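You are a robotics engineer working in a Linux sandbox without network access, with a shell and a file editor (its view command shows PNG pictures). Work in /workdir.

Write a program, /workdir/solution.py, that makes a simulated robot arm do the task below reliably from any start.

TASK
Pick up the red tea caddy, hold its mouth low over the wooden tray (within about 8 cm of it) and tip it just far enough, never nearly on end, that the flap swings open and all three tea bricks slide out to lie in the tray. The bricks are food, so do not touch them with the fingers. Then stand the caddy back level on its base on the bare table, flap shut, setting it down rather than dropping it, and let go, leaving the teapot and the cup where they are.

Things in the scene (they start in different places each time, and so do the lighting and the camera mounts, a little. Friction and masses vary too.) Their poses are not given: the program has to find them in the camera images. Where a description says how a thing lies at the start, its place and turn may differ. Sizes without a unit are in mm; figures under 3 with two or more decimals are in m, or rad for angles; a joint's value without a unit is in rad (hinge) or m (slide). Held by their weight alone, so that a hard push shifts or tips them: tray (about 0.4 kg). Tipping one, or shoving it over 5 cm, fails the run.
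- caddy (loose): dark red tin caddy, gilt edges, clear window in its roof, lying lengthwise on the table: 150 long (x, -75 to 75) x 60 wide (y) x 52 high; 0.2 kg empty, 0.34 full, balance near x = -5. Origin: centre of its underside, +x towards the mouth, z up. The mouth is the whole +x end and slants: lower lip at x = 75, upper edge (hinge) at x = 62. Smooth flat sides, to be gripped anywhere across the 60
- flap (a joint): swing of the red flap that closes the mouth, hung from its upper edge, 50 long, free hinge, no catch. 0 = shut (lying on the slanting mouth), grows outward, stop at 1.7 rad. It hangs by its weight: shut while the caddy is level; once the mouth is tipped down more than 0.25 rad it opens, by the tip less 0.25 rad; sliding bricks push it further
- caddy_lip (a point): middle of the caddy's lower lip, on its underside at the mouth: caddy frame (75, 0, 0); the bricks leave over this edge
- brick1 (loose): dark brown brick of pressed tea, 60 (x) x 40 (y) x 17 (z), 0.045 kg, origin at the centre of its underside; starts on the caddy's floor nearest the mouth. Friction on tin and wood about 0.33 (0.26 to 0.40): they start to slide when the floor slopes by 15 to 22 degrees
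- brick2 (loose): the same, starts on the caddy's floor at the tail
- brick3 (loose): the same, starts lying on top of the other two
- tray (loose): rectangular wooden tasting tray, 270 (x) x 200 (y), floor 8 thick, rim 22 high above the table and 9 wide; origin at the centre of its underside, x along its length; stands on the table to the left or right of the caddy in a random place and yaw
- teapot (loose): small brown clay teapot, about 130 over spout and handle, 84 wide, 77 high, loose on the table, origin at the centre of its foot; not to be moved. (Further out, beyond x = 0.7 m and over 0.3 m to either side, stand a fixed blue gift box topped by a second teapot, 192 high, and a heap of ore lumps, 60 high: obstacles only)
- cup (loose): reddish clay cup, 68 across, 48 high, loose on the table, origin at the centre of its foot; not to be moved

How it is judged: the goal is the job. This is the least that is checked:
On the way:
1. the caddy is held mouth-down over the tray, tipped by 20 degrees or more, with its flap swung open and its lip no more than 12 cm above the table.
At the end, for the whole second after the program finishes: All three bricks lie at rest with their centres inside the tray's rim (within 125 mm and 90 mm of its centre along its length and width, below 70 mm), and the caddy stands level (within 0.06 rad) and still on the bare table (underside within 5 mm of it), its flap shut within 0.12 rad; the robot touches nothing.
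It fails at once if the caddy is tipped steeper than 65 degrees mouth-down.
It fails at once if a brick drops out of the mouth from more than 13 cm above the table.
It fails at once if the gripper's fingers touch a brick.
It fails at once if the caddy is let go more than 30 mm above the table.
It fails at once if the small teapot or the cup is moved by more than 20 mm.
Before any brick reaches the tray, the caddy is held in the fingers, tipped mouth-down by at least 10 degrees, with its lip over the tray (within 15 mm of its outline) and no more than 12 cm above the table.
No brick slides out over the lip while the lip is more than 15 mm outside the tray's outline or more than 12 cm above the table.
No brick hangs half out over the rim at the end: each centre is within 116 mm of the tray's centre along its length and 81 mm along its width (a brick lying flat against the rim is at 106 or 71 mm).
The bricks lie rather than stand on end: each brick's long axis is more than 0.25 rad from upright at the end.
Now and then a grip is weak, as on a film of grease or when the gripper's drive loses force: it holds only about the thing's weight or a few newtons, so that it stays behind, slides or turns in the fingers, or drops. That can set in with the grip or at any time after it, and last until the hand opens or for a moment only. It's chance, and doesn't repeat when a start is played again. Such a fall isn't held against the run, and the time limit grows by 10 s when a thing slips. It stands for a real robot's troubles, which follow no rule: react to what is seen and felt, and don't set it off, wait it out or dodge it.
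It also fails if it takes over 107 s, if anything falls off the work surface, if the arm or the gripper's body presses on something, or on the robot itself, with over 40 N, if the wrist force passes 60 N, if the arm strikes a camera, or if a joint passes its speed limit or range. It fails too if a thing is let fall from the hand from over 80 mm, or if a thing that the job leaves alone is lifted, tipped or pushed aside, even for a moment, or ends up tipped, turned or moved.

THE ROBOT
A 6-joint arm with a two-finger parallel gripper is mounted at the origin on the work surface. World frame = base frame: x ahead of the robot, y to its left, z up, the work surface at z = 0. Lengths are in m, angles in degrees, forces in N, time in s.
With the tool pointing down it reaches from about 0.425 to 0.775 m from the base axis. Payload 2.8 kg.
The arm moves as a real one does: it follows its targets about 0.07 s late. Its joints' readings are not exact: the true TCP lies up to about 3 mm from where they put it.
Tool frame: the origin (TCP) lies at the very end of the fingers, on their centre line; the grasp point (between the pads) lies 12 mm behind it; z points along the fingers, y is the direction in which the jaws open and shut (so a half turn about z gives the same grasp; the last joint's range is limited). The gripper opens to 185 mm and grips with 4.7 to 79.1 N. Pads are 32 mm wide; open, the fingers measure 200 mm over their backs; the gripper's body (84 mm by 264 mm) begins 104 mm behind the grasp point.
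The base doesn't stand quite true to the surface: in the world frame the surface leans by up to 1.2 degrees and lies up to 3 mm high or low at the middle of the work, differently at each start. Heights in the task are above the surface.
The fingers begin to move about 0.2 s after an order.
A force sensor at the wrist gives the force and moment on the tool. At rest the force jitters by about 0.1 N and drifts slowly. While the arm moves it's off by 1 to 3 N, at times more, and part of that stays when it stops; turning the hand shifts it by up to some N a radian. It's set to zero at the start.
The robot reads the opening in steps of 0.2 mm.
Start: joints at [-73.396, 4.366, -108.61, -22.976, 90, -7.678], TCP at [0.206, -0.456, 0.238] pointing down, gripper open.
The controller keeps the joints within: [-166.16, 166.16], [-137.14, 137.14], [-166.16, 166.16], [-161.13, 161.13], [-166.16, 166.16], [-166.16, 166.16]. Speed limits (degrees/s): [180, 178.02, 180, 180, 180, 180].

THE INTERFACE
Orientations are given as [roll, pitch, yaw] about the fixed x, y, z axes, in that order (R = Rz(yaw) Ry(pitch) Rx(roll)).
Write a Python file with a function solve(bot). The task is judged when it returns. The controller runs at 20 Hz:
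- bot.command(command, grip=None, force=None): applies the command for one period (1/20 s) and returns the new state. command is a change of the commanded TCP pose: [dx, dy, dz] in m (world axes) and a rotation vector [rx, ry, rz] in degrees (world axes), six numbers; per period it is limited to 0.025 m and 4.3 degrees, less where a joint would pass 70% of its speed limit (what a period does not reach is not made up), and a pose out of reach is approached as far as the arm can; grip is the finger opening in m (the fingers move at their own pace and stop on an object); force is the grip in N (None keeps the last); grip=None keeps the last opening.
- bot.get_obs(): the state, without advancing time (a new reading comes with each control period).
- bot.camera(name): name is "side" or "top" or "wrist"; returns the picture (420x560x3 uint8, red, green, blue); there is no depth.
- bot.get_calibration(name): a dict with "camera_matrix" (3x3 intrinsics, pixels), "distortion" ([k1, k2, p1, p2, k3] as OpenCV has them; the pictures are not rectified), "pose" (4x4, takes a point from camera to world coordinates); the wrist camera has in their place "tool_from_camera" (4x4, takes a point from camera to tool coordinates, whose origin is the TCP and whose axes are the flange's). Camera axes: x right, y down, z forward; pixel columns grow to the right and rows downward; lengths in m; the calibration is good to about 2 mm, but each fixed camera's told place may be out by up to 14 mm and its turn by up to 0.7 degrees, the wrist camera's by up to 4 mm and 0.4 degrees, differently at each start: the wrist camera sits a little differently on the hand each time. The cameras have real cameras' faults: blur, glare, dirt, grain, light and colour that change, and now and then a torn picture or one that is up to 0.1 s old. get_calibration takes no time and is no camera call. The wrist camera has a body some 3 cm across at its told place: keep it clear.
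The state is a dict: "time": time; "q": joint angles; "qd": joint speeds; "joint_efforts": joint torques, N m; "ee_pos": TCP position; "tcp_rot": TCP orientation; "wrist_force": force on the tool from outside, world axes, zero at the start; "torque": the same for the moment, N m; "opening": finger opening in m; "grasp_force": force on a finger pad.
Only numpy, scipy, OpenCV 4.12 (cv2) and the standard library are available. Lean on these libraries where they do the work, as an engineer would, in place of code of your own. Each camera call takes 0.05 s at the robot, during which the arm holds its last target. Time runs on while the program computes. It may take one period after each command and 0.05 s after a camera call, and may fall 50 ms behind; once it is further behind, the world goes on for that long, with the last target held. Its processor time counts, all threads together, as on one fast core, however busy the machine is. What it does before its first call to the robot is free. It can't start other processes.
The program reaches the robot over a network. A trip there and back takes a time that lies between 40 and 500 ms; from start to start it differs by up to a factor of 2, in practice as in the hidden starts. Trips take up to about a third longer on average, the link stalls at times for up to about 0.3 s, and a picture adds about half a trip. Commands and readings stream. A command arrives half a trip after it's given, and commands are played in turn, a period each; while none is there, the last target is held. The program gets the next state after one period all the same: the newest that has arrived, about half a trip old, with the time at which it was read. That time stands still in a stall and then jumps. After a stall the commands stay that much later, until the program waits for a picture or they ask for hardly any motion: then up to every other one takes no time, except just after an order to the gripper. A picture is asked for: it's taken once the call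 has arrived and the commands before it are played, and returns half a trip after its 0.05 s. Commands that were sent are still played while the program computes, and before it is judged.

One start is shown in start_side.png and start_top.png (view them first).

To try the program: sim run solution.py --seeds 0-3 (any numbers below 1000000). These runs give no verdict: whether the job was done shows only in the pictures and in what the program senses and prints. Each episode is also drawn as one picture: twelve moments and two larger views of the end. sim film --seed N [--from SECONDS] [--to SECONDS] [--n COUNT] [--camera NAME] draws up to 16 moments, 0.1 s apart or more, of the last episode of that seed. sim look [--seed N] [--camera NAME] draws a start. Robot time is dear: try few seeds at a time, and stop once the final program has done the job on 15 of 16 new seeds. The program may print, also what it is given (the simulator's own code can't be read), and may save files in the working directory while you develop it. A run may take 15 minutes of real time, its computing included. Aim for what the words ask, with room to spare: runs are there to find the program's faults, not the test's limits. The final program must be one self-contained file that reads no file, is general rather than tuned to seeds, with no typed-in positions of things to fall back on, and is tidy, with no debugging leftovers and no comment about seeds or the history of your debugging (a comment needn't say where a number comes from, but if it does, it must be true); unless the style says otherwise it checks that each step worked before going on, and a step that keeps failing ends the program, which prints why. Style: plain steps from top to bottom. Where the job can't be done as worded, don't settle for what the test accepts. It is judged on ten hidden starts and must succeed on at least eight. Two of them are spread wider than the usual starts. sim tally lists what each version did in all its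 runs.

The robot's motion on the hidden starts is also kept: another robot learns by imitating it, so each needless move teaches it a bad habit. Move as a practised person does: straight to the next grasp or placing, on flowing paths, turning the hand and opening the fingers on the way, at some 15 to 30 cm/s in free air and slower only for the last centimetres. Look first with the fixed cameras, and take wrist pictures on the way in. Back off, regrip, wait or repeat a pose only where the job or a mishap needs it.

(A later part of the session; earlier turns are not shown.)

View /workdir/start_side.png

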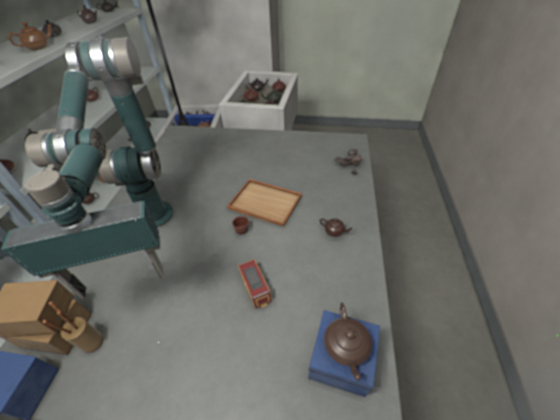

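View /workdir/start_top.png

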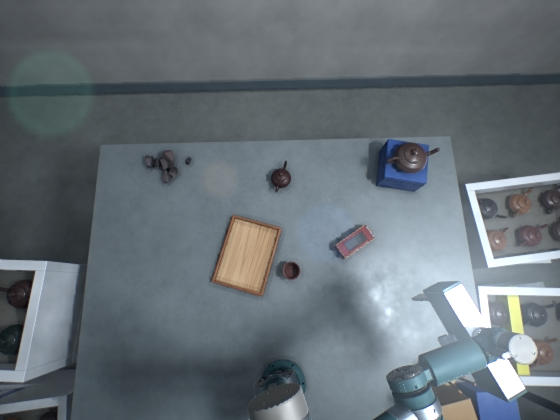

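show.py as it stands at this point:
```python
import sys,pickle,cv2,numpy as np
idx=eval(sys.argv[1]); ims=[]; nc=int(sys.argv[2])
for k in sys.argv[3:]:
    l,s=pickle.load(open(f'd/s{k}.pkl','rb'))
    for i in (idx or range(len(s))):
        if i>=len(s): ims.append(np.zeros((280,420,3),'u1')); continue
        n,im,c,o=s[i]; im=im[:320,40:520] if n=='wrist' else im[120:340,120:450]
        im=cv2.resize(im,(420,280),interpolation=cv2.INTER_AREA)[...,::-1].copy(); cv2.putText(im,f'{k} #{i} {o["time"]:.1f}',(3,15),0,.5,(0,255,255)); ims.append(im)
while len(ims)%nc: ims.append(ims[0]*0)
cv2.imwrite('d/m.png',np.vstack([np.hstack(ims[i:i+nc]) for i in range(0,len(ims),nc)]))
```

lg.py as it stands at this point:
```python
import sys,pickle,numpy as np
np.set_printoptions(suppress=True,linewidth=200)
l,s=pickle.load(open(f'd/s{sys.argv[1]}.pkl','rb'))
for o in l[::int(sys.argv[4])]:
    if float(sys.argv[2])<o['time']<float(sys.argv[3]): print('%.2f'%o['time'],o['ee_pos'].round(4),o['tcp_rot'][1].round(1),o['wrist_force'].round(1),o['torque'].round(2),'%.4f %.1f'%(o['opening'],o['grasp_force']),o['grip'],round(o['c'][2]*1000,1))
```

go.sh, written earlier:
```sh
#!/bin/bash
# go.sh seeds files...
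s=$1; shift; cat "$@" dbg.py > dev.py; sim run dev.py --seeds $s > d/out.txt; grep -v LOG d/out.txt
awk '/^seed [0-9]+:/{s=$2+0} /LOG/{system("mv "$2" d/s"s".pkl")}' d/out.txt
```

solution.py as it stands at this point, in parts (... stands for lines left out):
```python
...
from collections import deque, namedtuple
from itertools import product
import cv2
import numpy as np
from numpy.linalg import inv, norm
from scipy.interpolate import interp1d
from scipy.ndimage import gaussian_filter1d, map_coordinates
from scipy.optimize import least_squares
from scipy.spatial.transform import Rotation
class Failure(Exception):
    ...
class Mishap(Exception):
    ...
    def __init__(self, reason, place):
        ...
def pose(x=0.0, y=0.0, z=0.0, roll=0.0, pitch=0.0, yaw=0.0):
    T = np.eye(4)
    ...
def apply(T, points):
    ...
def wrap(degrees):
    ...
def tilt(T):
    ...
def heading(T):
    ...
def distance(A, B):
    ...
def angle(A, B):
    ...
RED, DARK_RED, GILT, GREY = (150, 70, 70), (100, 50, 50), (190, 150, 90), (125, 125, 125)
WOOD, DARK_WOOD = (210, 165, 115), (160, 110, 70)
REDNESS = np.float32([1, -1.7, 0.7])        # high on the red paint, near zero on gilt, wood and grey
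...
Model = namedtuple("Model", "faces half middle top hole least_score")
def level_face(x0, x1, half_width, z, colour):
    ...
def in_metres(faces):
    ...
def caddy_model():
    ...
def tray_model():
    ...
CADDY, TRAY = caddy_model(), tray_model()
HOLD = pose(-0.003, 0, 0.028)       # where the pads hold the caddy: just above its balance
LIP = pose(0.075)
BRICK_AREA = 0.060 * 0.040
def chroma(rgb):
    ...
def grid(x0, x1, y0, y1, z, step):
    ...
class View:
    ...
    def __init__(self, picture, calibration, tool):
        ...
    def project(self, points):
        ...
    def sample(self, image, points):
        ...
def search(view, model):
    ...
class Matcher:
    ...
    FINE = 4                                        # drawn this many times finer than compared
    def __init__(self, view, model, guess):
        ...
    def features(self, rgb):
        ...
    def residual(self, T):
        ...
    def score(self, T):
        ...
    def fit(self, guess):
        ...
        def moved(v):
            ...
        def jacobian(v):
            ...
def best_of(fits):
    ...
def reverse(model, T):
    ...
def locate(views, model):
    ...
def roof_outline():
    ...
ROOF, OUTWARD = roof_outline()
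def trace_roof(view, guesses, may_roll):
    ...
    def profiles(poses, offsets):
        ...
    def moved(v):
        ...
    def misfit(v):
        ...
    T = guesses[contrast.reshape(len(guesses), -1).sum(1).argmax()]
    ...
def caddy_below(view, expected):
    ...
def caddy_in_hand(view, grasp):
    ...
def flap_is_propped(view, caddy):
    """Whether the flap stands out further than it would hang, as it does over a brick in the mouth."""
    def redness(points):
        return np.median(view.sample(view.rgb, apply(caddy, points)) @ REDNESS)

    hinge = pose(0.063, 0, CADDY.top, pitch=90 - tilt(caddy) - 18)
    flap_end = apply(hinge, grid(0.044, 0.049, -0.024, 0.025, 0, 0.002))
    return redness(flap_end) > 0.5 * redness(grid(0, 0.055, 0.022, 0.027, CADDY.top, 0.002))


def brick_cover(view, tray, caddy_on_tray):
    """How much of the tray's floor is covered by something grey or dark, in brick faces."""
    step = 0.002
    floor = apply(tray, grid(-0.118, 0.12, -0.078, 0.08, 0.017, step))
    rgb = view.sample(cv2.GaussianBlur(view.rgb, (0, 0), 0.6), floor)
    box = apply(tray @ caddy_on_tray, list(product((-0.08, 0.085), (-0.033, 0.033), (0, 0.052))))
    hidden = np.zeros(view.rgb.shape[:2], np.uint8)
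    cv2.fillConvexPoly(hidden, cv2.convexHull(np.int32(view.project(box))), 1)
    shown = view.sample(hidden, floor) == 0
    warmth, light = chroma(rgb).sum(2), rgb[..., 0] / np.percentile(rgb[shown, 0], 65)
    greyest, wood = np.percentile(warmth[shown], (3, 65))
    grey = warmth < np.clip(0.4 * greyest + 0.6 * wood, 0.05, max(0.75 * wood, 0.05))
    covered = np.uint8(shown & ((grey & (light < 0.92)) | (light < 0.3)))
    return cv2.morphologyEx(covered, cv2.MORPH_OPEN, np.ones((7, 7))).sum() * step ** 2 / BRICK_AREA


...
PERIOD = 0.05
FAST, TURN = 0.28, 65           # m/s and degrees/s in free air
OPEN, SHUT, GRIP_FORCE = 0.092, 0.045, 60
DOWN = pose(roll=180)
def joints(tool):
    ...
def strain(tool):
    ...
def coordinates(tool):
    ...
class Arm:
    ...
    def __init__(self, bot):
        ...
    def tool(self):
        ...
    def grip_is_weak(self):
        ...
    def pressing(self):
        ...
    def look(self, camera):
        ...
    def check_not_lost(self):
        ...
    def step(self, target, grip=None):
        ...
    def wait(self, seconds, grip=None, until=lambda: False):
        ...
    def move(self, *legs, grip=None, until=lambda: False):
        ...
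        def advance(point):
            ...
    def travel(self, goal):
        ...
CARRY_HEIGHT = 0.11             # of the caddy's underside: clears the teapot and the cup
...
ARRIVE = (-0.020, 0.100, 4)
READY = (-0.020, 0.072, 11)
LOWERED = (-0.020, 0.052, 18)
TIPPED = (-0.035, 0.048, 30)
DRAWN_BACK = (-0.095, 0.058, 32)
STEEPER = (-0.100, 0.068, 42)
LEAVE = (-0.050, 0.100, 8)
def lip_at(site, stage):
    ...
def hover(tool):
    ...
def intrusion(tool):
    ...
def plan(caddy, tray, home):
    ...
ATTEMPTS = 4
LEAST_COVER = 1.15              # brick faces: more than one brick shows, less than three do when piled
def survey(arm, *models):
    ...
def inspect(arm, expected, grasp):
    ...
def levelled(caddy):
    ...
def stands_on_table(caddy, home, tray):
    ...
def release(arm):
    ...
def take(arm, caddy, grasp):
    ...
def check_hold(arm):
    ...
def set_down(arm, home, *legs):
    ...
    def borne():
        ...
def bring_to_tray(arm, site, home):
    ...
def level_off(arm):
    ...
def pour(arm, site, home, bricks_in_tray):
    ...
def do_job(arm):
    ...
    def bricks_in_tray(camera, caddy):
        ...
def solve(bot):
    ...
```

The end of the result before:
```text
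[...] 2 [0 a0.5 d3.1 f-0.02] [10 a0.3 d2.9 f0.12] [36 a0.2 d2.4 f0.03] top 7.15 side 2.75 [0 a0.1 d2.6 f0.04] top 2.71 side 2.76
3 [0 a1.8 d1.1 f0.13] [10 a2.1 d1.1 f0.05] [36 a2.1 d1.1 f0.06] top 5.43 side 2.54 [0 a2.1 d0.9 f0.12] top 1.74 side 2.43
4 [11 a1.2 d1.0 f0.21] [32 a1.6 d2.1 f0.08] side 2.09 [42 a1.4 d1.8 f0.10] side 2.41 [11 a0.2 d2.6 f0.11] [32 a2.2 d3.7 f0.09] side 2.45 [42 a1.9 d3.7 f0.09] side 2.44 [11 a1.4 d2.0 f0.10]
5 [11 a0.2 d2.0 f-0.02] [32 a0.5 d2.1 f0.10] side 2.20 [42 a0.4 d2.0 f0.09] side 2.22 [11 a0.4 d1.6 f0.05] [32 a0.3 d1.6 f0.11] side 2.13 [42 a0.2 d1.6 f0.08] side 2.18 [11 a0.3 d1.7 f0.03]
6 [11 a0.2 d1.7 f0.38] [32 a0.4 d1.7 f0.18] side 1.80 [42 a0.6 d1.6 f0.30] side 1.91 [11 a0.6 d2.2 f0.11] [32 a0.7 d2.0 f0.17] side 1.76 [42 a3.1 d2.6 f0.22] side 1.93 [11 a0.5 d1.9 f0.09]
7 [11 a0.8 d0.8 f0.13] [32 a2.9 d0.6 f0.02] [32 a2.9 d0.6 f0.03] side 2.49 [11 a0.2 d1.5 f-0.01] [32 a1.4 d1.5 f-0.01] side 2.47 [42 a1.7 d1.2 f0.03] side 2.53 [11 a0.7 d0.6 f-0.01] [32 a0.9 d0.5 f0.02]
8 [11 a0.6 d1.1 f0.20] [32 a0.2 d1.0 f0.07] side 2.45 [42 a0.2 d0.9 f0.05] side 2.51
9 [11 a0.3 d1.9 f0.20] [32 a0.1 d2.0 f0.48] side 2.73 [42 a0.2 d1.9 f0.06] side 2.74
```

```bash
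cd /workdir; python3 - <<'E'
s=open('solution.py').read()
a=s.index("    flap_end = "); b=s.index("def brick_cover")
s=s[:a]+'''    flap_end = redness(apply(hinge, grid(0.044, 0.049, -0.024, 0.025, 0, 0.002)))
    beside = redness(apply(hinge, grid(0.044, 0.049, 0.036, 0.05, 0, 0.002)))
    paint = redness(grid(0, 0.055, 0.022, 0.027, CADDY.top, 0.002))
    return flap_end > (paint + max(beside, 0)) / 2


'''+s[b:]
open('solution.py','w').write(s)
E
./go.sh 10-13 solution.py trace.py; python3 show.py '[3,4,5,-1]' 4 10 11 12 13
```

View /workdir/d/m.png

```text
seed 10: ran (21.71 s, 0.67 s of it while the program computed)
  peaks (forces smoothed over 0.04 s; joint_speed as a share of its limit): {'wrist_N': 8.53, 'joint_speed': 0.38}
  printed:
      plan (12, ([595.6, -288.0, 0.0], [0.0, 0.0, 13.3]))
      caddy_below ([534.6, 207.7, 2.4], [-1.2, -0.0, -47.2])
      caddy_in_hand ([-1.2, 2.3, 0.2], [-0.1, 0.3, 0.2])
      caddy_in_hand ([-1.1, 2.4, 0.0], [-0.1, 0.1, 0.2])
      flap_is_propped False
      brick_cover 3.18
      caddy_below ([539.0, 210.8, 2.7], [0.1, 0.3, -47.0])
    Done: the bricks are in the tray and the caddy stands on the table.
seed 11: ran (20.83 s, 0.68 s of it while the program computed)
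  peaks (forces smoothed over 0.04 s; joint_speed as a share of its limit): {'wrist_N': 11.62, 'joint_speed': 0.48}
  printed:
      plan (12, ([595.3, -243.7, 0.0], [0.0, 0.0, -14.0]))
      caddy_below ([511.6, 232.2, -6.5], [0.5, -1.0, -43.1])
      caddy_in_hand ([-0.5, -1.6, -0.5], [0.1, -1.5, -0.2])
      caddy_in_hand ([0.3, -1.6, -1.7], [0.0, -0.2, -0.1])
      flap_is_propped False
      brick_cover 2.79
      caddy_below ([512.8, 228.0, -5.7], [-1.4, -1.8, -43.2])
    Done: the bricks are in the tray and the caddy stands on the table.
seed 12: ran (19.75 s, 0.72 s of it while the program computed)
  peaks (forces smoothed over 0.04 s; joint_speed as a share of its limit): {'wrist_N': 10.01, 'joint_speed': 0.37}
  printed:
      plan (12, ([607.3, 305.3, 0.0], [0.0, 0.0, -14.8]))
      caddy_below ([489.0, -197.2, 4.6], [-1.2, -1.9, -20.5])
      caddy_in_hand ([0.6, 0.2, 1.2], [-0.0, -1.2, -0.0])
      caddy_in_hand ([0.9, 0.3, 0.8], [0.0, -1.9, -0.1])
      flap_is_propped False
      brick_cover 2.6
      caddy_below ([487.7, -195.8, 3.2], [-0.6, -0.5, -20.6])
    Done: the bricks are in the tray and the caddy stands on the table.
seed 13: ran (25.96 s, 0.78 s of it while the program computed)
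  peaks (forces smoothed over 0.04 s; joint_speed as a share of its limit): {'wrist_N': 10.1, 'joint_speed': 0.33}
  printed:
      plan (12, ([637.8, 337.9, 0.0], [0.0, 0.0, -20.2]))
      caddy_below ([599.3, -216.0, 2.4], [-2.7, -0.7, -47.8])
    At 7.1 s the caddy slipped out of the fingers.
      caddy_below ([596.3, -214.8, 0.8], [-1.4, -0.0, -47.9])
      plan (12, ([637.8, 337.9, 0.0], [0.0, 0.0, -20.2]))
      caddy_in_hand ([0.4, -2.4, 1.1], [0.0, -0.4, -0.0])
      caddy_in_hand ([0.8, -2.4, 0.1], [-0.0, 1.9, -0.1])
      flap_is_propped False
      brick_cover 2.75
      caddy_below ([599.6, -216.9, 1.0], [-1.2, 0.4, -47.7])
    Done: the bricks are in the tray and the caddy stands on the table.
seed 10 drawn, picture: /workdir/pics/film_20_10.png
seed 11 drawn, picture: /workdir/pics/film_20_11.png
seed 12 drawn, picture: /workdir/pics/film_20_12.png
seed 13 drawn, picture: /workdir/pics/film_20_13.png
4 run
```

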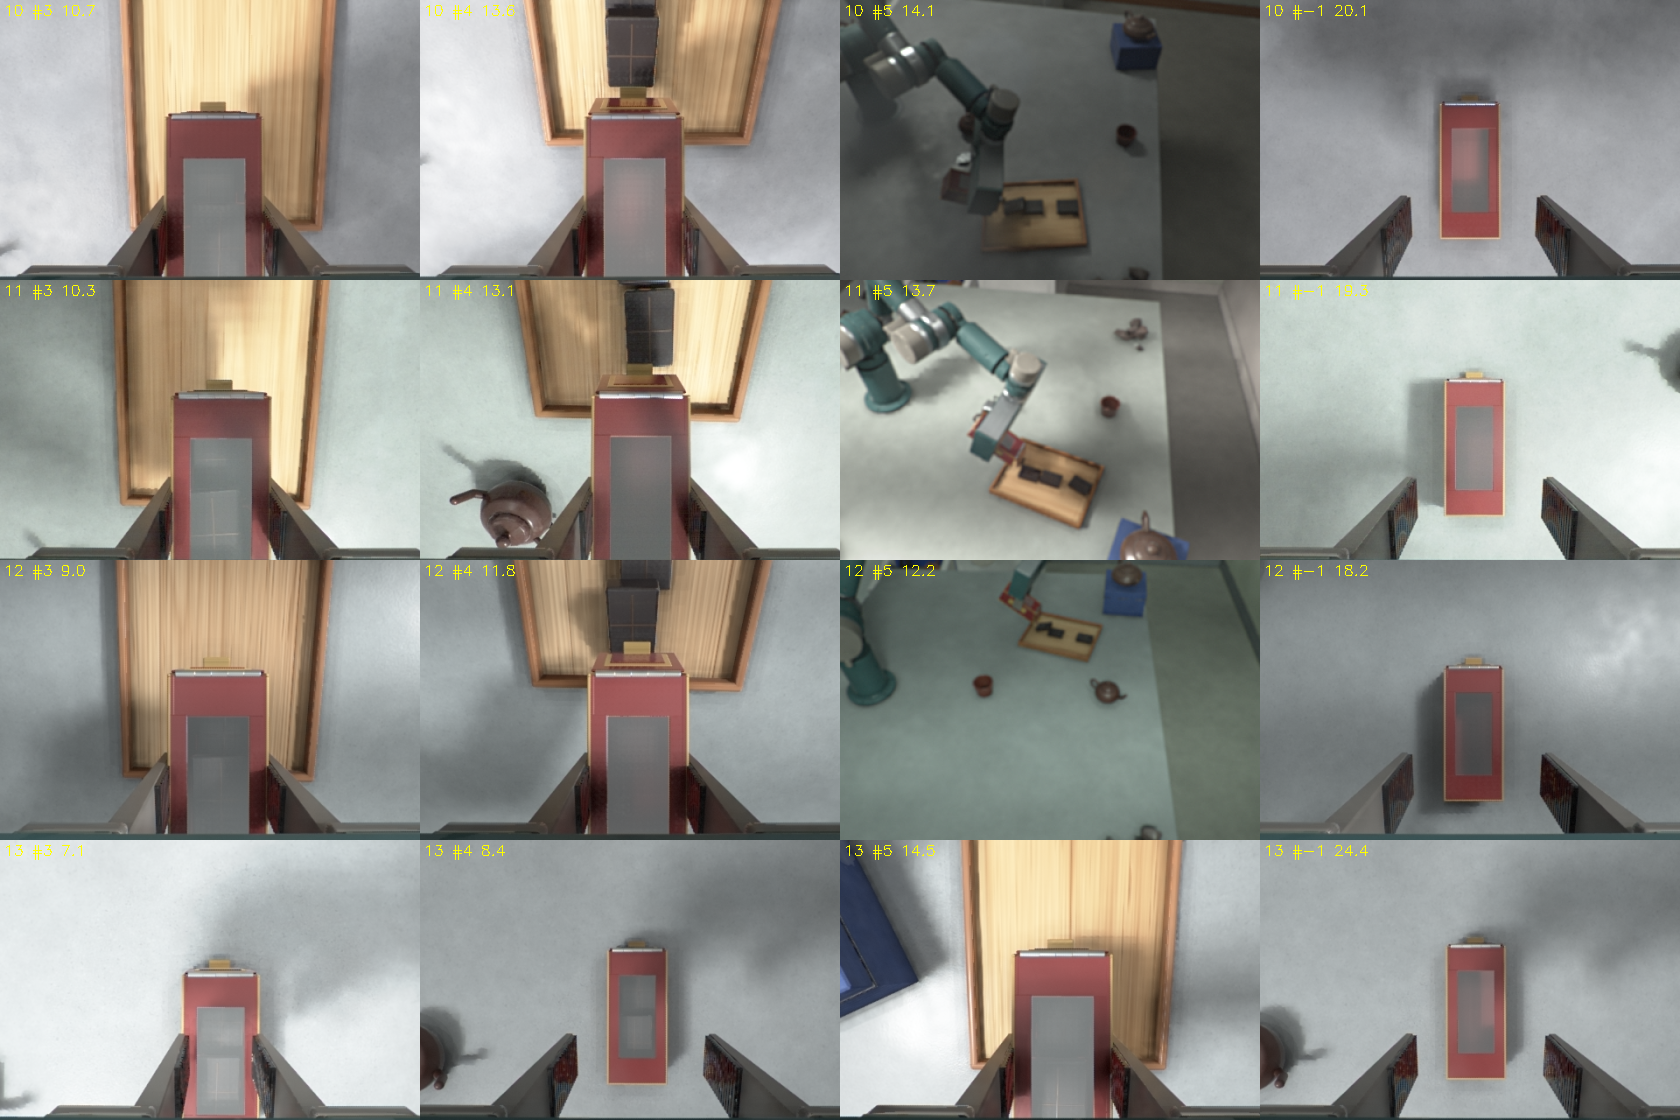

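```bash
cd /workdir; python3 lg.py 13 5.3 8.2 2
mk(){ cat > hook.py <<E

_st={}
def HOOK(log,grip,force):
    if not log: return grip,force
    o=log[-1]; p=o['ee_pos']; tip=o['tcp_rot'][1]; held=o['grasp_force']>30
    if tip>15: _st['poured']=1
    if 'i' not in _st and held and ($1): _st['i']=len(log); print('  FAULT at',round(o['time'],1))
    if 'i' in _st and 'end' not in _st:
        if grip==OPEN: _st['end']=1
        elif '$2'=='drop': return (0.07 if len(log)-_st['i']<5 else SHUT),force
        else: return SHUT,4.7
    return grip,force
E
}
mk "abs(p[1])<.10" drop; ./go.sh 14 solution.py trace.py hook.py
mk "tip>-7" drop; ./go.sh 15 solution.py trace.py hook.py
mk "tip>2" drop; ./go.sh 16 solution.py trace.py hook.py
mk "'poured' in _st and tip<12" drop; ./go.sh 17 solution.py trace.py hook.py
mk "tip>0" weak; ./go.sh 18 solution.py trace.py hook.py
mk "abs(p[1])<.10" weak; ./go.sh 19 solution.py trace.py hook.py
python3 show.py '[3,4,5,-2]' 4 14 15 16 17 18 19
```

View /workdir/d/m.png

```text
5.38 [ 0.5986 -0.2122  0.0305] -12.1 [ 0.3 -0.3 -0.1] [ 0.22  0.19 -0.  ] 0.0920 0.0 0.045 0.0
5.47 [ 0.5994 -0.2132  0.0222] -12.0 [-0.2  0.6 -0.9] [ 0.23  0.18 -0.01] 0.0920 0.0 0.045 0.0
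5.58 [ 0.5998 -0.2138  0.0185] -12.0 [ 0.3 -0.  -0.6] [ 0.23  0.21 -0.  ] 0.0920 0.0 0.045 0.0
5.67 [ 0.6003 -0.214   0.0187] -12.1 [ 0.1  0.1 -0.1] [0.21 0.18 0.01] 0.0920 0.0 0.045 0.0
5.76 [ 0.6004 -0.214   0.0187] -12.1 [ 0.2  0.1 -0. ] [0.23 0.2  0.  ] 0.0920 0.0 0.045 0.0
5.88 [ 0.6004 -0.2139  0.0187] -12.1 [0.1 0.2 0.1] [ 0.22  0.18 -0.01] 0.0843 0.0 0.045 0.0
5.98 [ 0.6004 -0.2139  0.0187] -12.1 [ 1.4 -0.7 -0.7] [ 0.43 -0.45  0.16] 0.0654 2.4 0.045 0.0
6.08 [ 0.6004 -0.2138  0.0187] -12.1 [-0.2 -0.2  0.5] [ 0.07  0.29 -0.02] 0.0598 60.0 None 0.3
6.17 [ 0.6004 -0.2138  0.0187] -12.1 [-0.2 -0.   0.6] [ 0.11  0.29 -0.01] 0.0598 60.0 None 2.8
6.27 [ 0.6005 -0.2138  0.0187] -12.1 [0.2 0.  0.3] [ 0.08  0.25 -0.03] 0.0600 8.6 None 7.1
6.38 [ 0.6004 -0.2138  0.0187] -12.1 [0.3 0.1 0.2] [ 0.17  0.19 -0.01] 0.0600 5.3 None 8.5
6.47 [ 0.6006 -0.2139  0.0194] -12.1 [-0.7 -0.4 -1.4] [ 0.09  0.45 -0.03] 0.0600 5.2 None 5.0
6.58 [ 0.6008 -0.2139  0.0242] -12.1 [ 0.4  0.  -2.2] [0.26 0.21 0.  ] 0.0600 5.2 None 1.2
7.20 [ 0.6012 -0.2141  0.0712] -12.3 [ 0.4 -0.   0.2] [0.23 0.19 0.  ] 0.0451 0.0 0.092 0.3
7.29 [ 0.601  -0.214   0.0706] -12.2 [ 0.1 -0.  -0.1] [ 0.22  0.19 -0.01] 0.0451 0.0 0.092 3.7
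7.39 [ 0.6008 -0.2139  0.07  ] -12.2 [0.1 0.  0. ] [0.23 0.2  0.  ] 0.0451 0.0 0.092 8.8
7.49 [ 0.6005 -0.2138  0.0695] -12.1 [0.2 0.1 0.2] [0.23 0.2  0.  ] 0.0451 0.0 0.092 10.4
7.58 [ 0.5994 -0.2133  0.0683] -11.8 [ 0.  -0.3 -1.1] [0.24 0.2  0.  ] 0.0451 0.0 0.092 7.9
7.69 [ 0.5979 -0.2127  0.0742] -11.5 [ 0.2  0.2 -1.9] [ 0.23  0.18 -0.01] 0.0514 0.0 0.092 4.1
7.79 [ 0.5965 -0.2121  0.092 ] -11.6 [-0.2  0.4 -1.6] [ 0.23  0.22 -0.02] 0.0684 0.0 0.092 1.0
7.89 [ 0.594  -0.2085  0.1178] -12.3 [ 1.3 -0.7  1.4] [ 0.09  0.07 -0.01] 0.0862 0.0 None 0.0
seed 14: ran (24.63 s, 0.79 s of it while the program computed)
  peaks (forces smoothed over 0.04 s; joint_speed as a share of its limit): {'wrist_N': 30.87, 'joint_speed': 0.45}
  printed:
      plan (12, ([549.0, 262.5, 0.0], [0.0, 0.0, 9.5]))
      caddy_below ([513.7, -164.9, 0.4], [-2.1, -1.3, 58.5])
      FAULT at 7.5
    At 8.8 s the caddy slipped out of the fingers.
      caddy_below ([475.2, 99.3, -1.0], [-1.6, -1.2, 19.7])
      plan (4, ([549.0, 262.5, 0.0], [0.0, 0.0, 9.5]))
      caddy_in_hand ([-1.8, -0.9, -2.6], [0.0, -0.9, -0.0])
      caddy_in_hand ([-1.7, -1.0, -2.6], [0.0, -1.0, -0.0])
      flap_is_propped False
      brick_cover 2.49
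      caddy_below ([517.7, -168.5, 2.6], [-1.4, -1.9, 58.5])
    Done: the bricks are in the tray and the caddy stands on the table.
seed 14 drawn, picture: /workdir/pics/film_21_14.png
1 run
seed 15: ran (26.56 s, 0.78 s of it while the program computed)
  peaks (forces smoothed over 0.04 s; joint_speed as a share of its limit): {'wrist_N': 5.12, 'joint_speed': 0.66}
  printed:
      plan (12, ([565.3, -149.5, 0.0], [0.0, 0.0, -6.3]))
      caddy_below ([563.1, 152.0, 3.6], [-0.6, -1.0, -56.4])
      caddy_in_hand ([-0.2, 3.1, -0.1], [-0.0, -0.1, 0.3])
      FAULT at 9.7
    At 11.0 s the caddy slipped out of the fingers.
      caddy_below ([470.6, -143.4, 15.9], [-0.0, 7.3, 1.5])
      plan (12, ([565.3, -149.5, 0.0], [0.0, 0.0, -6.3]))
      caddy_in_hand ([-0.5, 2.9, 1.2], [-0.0, 0.5, 0.2])
      caddy_in_hand ([0.0, 3.2, 1.0], [-0.0, -0.5, 0.1])
      flap_is_propped False
      brick_cover 2.6
      caddy_below ([567.8, 155.6, 5.0], [0.9, -0.1, -56.5])
    Done: the bricks are in the tray and the caddy stands on the table.
seed 15 drawn, picture: /workdir/pics/film_22_15.png
1 run
seed 16: ran (27.39 s, 0.82 s of it while the program computed)
  peaks (forces smoothed over 0.04 s; joint_speed as a share of its limit): {'wrist_N': 8.23, 'joint_speed': 0.57}
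  printed:
      plan (4, ([479.7, 340.3, 0.0], [0.0, 0.0, 14.3]))
      caddy_below ([471.3, -174.0, 9.2], [-0.7, -2.0, -20.5])
      caddy_in_hand ([-1.8, 0.5, -1.6], [-0.0, -0.4, 0.0])
      FAULT at 9.5
    At 10.8 s the caddy slipped out of the fingers.
      caddy_below ([384.8, 321.1, 22.4], [-1.1, 7.2, 8.5])
      plan (4, ([479.7, 340.3, 0.0], [0.0, 0.0, 14.3]))
      caddy_in_hand ([-0.4, 0.3, -0.8], [-0.0, 0.6, -0.0])
      caddy_in_hand ([0.0, 0.3, -1.0], [-0.0, -0.5, -0.0])
      flap_is_propped False
      brick_cover 2.67
      caddy_below ([473.7, -175.3, 10.4], [-0.5, -3.0, -20.4])
    Done: the bricks are in the tray and the caddy stands on the table.
seed 16 drawn, picture: /workdir/pics/film_23_16.png
1 run
seed 17: ran (27.42 s, 1.84 s of it while the program computed)
  peaks (forces smoothed over 0.04 s; joint_speed as a share of its limit): {'wrist_N': 5.5, 'joint_speed': 0.32}
  printed:
      plan (12, ([501.4, -323.1, 0.0], [0.0, 0.0, 4.5]))
      caddy_below ([519.3, 308.1, 10.1], [-0.9, -0.2, -28.5])
      caddy_in_hand ([-1.4, -0.0, 0.4], [0.0, 0.3, 0.1])
      caddy_in_hand ([1.4, 0.3, -3.8], [0.0, 2.9, -0.2])
      flap_is_propped False
      brick_cover 2.58
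      FAULT at 15.8
    At 17.1 s the caddy slipped out of the fingers.
      caddy_below None
      caddy_below None
      caddy_below None
    Stopped: the fixed cameras do not show the tray, or the caddy on its base.
seed 17 drawn, picture: /workdir/pics/film_24_17.png
1 run
seed 18: ran (19.05 s, 0.61 s of it while the program computed)
  peaks (forces smoothed over 0.04 s; joint_speed as a share of its limit): {'wrist_N': 6.64, 'joint_speed': 0.5}
  printed:
      plan (12, ([620.4, 203.8, 0.0], [0.0, 0.0, 3.6]))
      caddy_below ([539.1, -263.5, 5.0], [-2.6, -1.3, -50.9])
      caddy_in_hand ([-1.4, -1.2, -1.8], [-0.1, -1.5, 0.2])
      FAULT at 9.5
      caddy_in_hand ([-2.1, -1.0, -2.0], [0.0, 3.7, -0.1])
      flap_is_propped False
      brick_cover 2.75
      caddy_below ([538.9, -259.8, 3.1], [-0.1, -0.1, -50.9])
    Done: the bricks are in the tray and the caddy stands on the table.
seed 18 drawn, picture: /workdir/pics/film_25_18.png
1 run
seed 19: ran (33.07 s, 0.8 s of it while the program computed)
  peaks (forces smoothed over 0.04 s; joint_speed as a share of its limit): {'wrist_N': 10.87, 'joint_speed': 0.44}
  printed:
      plan (12, ([468.3, 283.8, 0.0], [0.0, 0.0, 2.6]))
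      caddy_below ([565.4, -213.1, -1.3], [-2.3, -2.4, -56.7])
      FAULT at 8.2
      caddy_in_hand ([-1.6, 1.5, -0.6], [0.0, -0.9, -0.2])
    At 13.8 s the grip gave way.
      caddy_below ([568.6, -208.0, -0.7], [0.6, -0.2, -56.7])
      plan (12, ([468.3, 283.8, 0.0], [0.0, 0.0, 2.6]))
      caddy_in_hand ([-0.2, 1.5, -1.4], [0.0, -0.6, -0.2])
      caddy_in_hand ([-0.2, 1.6, -1.3], [0.0, -0.7, -0.2])
      flap_is_propped False
      brick_cover 2.81
      caddy_below ([568.4, -208.7, -3.5], [0.4, -0.5, -56.8])
    Done: the bricks are in the tray and the caddy stands on the table.
seed 19 drawn, picture: /workdir/pics/film_26_19.png
1 run
```

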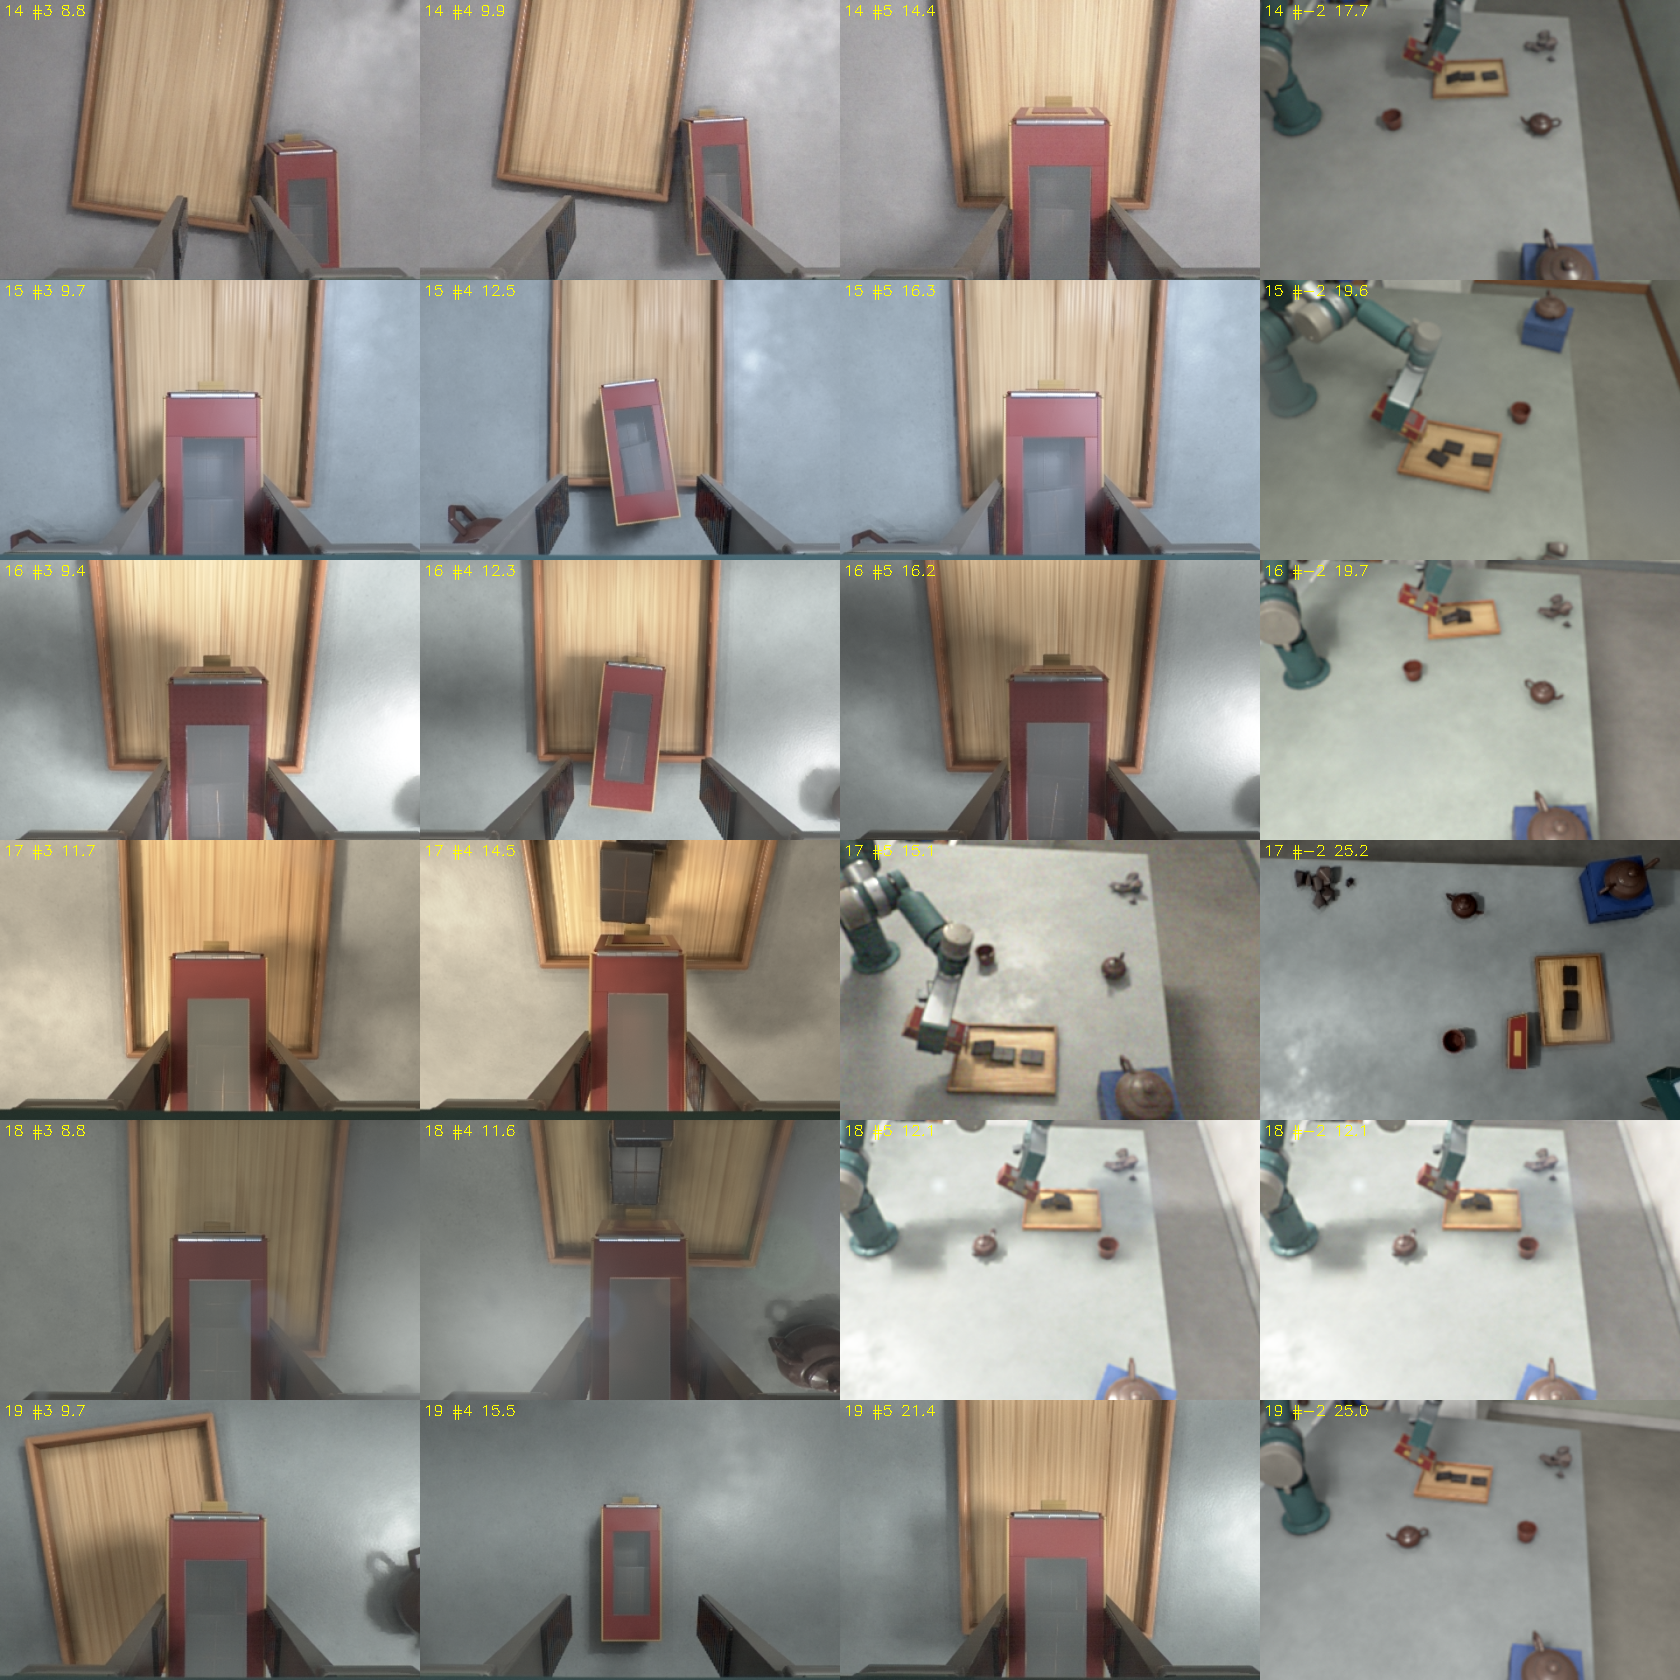

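```bash
cd /workdir; python3 lg.py 14 10.2 13.2 2;  f=$(sim film --seed 14 --from 10.4 --to 12.6 --n 12 --camera wrist | sed 's/.*picture: //'); cp $f d/f.png
```

View /workdir/d/f.png

```text
10.28 [0.4244 0.1809 0.1412] -12.0 [ 0.3  0.2 -0. ] [-0.07  0.27 -0.  ] 0.0920 0.0 None -2.8
10.38 [0.4244 0.1809 0.1413] -12.1 [ 0.2  0.  -0.2] [-0.05  0.27 -0.01] 0.0920 0.0 None -4.9
10.47 [0.4245 0.1806 0.1413] -12.1 [ 0.   0.3 -0.1] [-0.04  0.28  0.01] 0.0920 0.0 None -5.6
10.57 [0.4257 0.1772 0.1399] -11.9 [0.5 1.3 1.6] [0.02 0.28 0.02] 0.0920 0.0 None -5.6
10.67 [0.429  0.1689 0.1332] -11.1 [-0.7  0.7  0.2] [0.01 0.31 0.02] 0.0920 0.0 None -5.6
10.78 [0.4368 0.1551 0.1225] -9.9 [-0.   1.   0.2] [-0.02  0.24 -0.01] 0.0920 0.0 None -5.6
10.88 [0.4439 0.1413 0.1116] -8.5 [0.5 0.8 0. ] [-0.04  0.19 -0.02] 0.0920 0.0 None -5.5
10.97 [0.4501 0.1294 0.1021] -7.4 [0.1 0.9 0. ] [-0.04  0.16 -0.02] 0.0920 0.0 None -5.4
11.07 [0.4574 0.1156 0.091 ] -6.1 [ 1.3 -0.2  0.9] [-0.06  0.11 -0.  ] 0.0920 0.0 None -5.3
11.17 [0.4637 0.1047 0.08  ] -5.0 [ 1.5 -1.   1.4] [-0.1  -0.   -0.01] 0.0920 0.0 None -5.3
11.27 [0.4664 0.099  0.0684] -4.3 [ 1.1 -0.7 -0. ] [-0.1   0.04 -0.01] 0.0920 0.0 None -5.2
11.38 [0.47   0.0982 0.0571] -4.4 [0.1 0.2 0.3] [-0.01  0.08 -0.01] 0.0920 0.0 None -3.8
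11.46 [0.4717 0.0983 0.0497] -4.5 [0.3 0.4 0.3] [-0.01  0.07 -0.01] 0.0920 0.0 None -1.5
11.58 [0.4724 0.0983 0.0362] -4.4 [ 0.7  0.7 -0.3] [-0.02  0.11 -0.02] 0.0920 0.0 None -0.1
11.68 [0.4727 0.0983 0.0267] -4.4 [ 0.4  0.3 -0.1] [-0.03  0.09 -0.01] 0.0920 0.0 0.045 0.0
11.78 [0.4727 0.0982 0.0191] -4.2 [-3.6 -1.  11. ] [0.76 0.91 0.15] 0.0920 7.3 0.045 0.0
11.88 [0.4749 0.0984 0.0188] -4.7 [-6.3 -1.6 23.8] [0.9  1.63 0.4 ] 0.0920 11.5 0.045 0.0
11.98 [0.475  0.0984 0.0189] -4.7 [-5.9 -1.8 21.7] [0.74 1.51 0.36] 0.0920 10.4 0.045 0.0
12.06 [0.475  0.0984 0.0189] -4.7 [-5.8 -1.7 21.6] [0.74 1.51 0.36] 0.0920 10.4 0.045 0.0
12.18 [0.4747 0.0981 0.0185] -4.6 [-0.   0.4 -0.3] [-0.02  0.12  0.  ] 0.0776 0.0 0.045 0.0
12.28 [0.4745 0.098  0.0181] -4.6 [0.4 2.2 1.1] [0.39 0.09 0.01] 0.0610 0.4 0.045 0.0
12.38 [0.4744 0.0978 0.0181] -4.5 [ 0.1 -0.3  8.3] [-0.02 -0.01 -0.09] 0.0598 59.9 None 0.3
12.47 [0.4744 0.0978 0.0181] -4.5 [ 0.1 -0.5  8.1] [ 0.   -0.01 -0.11] 0.0598 59.9 None 2.8
12.58 [0.4744 0.0978 0.0181] -4.5 [ 0.2 -0.5  8.2] [-0.   -0.   -0.12] 0.0598 59.9 None 7.1
12.68 [0.4744 0.0978 0.0181] -4.5 [ 0.3 -0.6  8.1] [-0.01 -0.01 -0.11] 0.0598 59.9 None 9.6
12.77 [0.4741 0.0978 0.018 ] -4.5 [3.6 1.  9.2] [ 0.06 -0.97 -0.01] 0.0598 59.9 None 9.9
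12.88 [0.4694 0.0975 0.0205] -3.6 [ 0.6  0.6 -6.7] [-0.06  0.19 -0.01] 0.0598 59.9 None 9.9
12.98 [0.4656 0.0974 0.0342] -3.1 [-1.1  1.  -5.6] [-0.05  0.22  0.  ] 0.0598 59.9 None 8.9
13.08 [0.4664 0.0974 0.0548] -3.3 [ 0.3  0.4 -4.6] [-0.04  0.1  -0.  ] 0.0598 59.9 None 5.3
13.18 [0.4675 0.0975 0.0757] -3.5 [ 0.8  0.9 -3.4] [-0.04  0.09 -0.01] 0.0598 59.9 None 1.2
```

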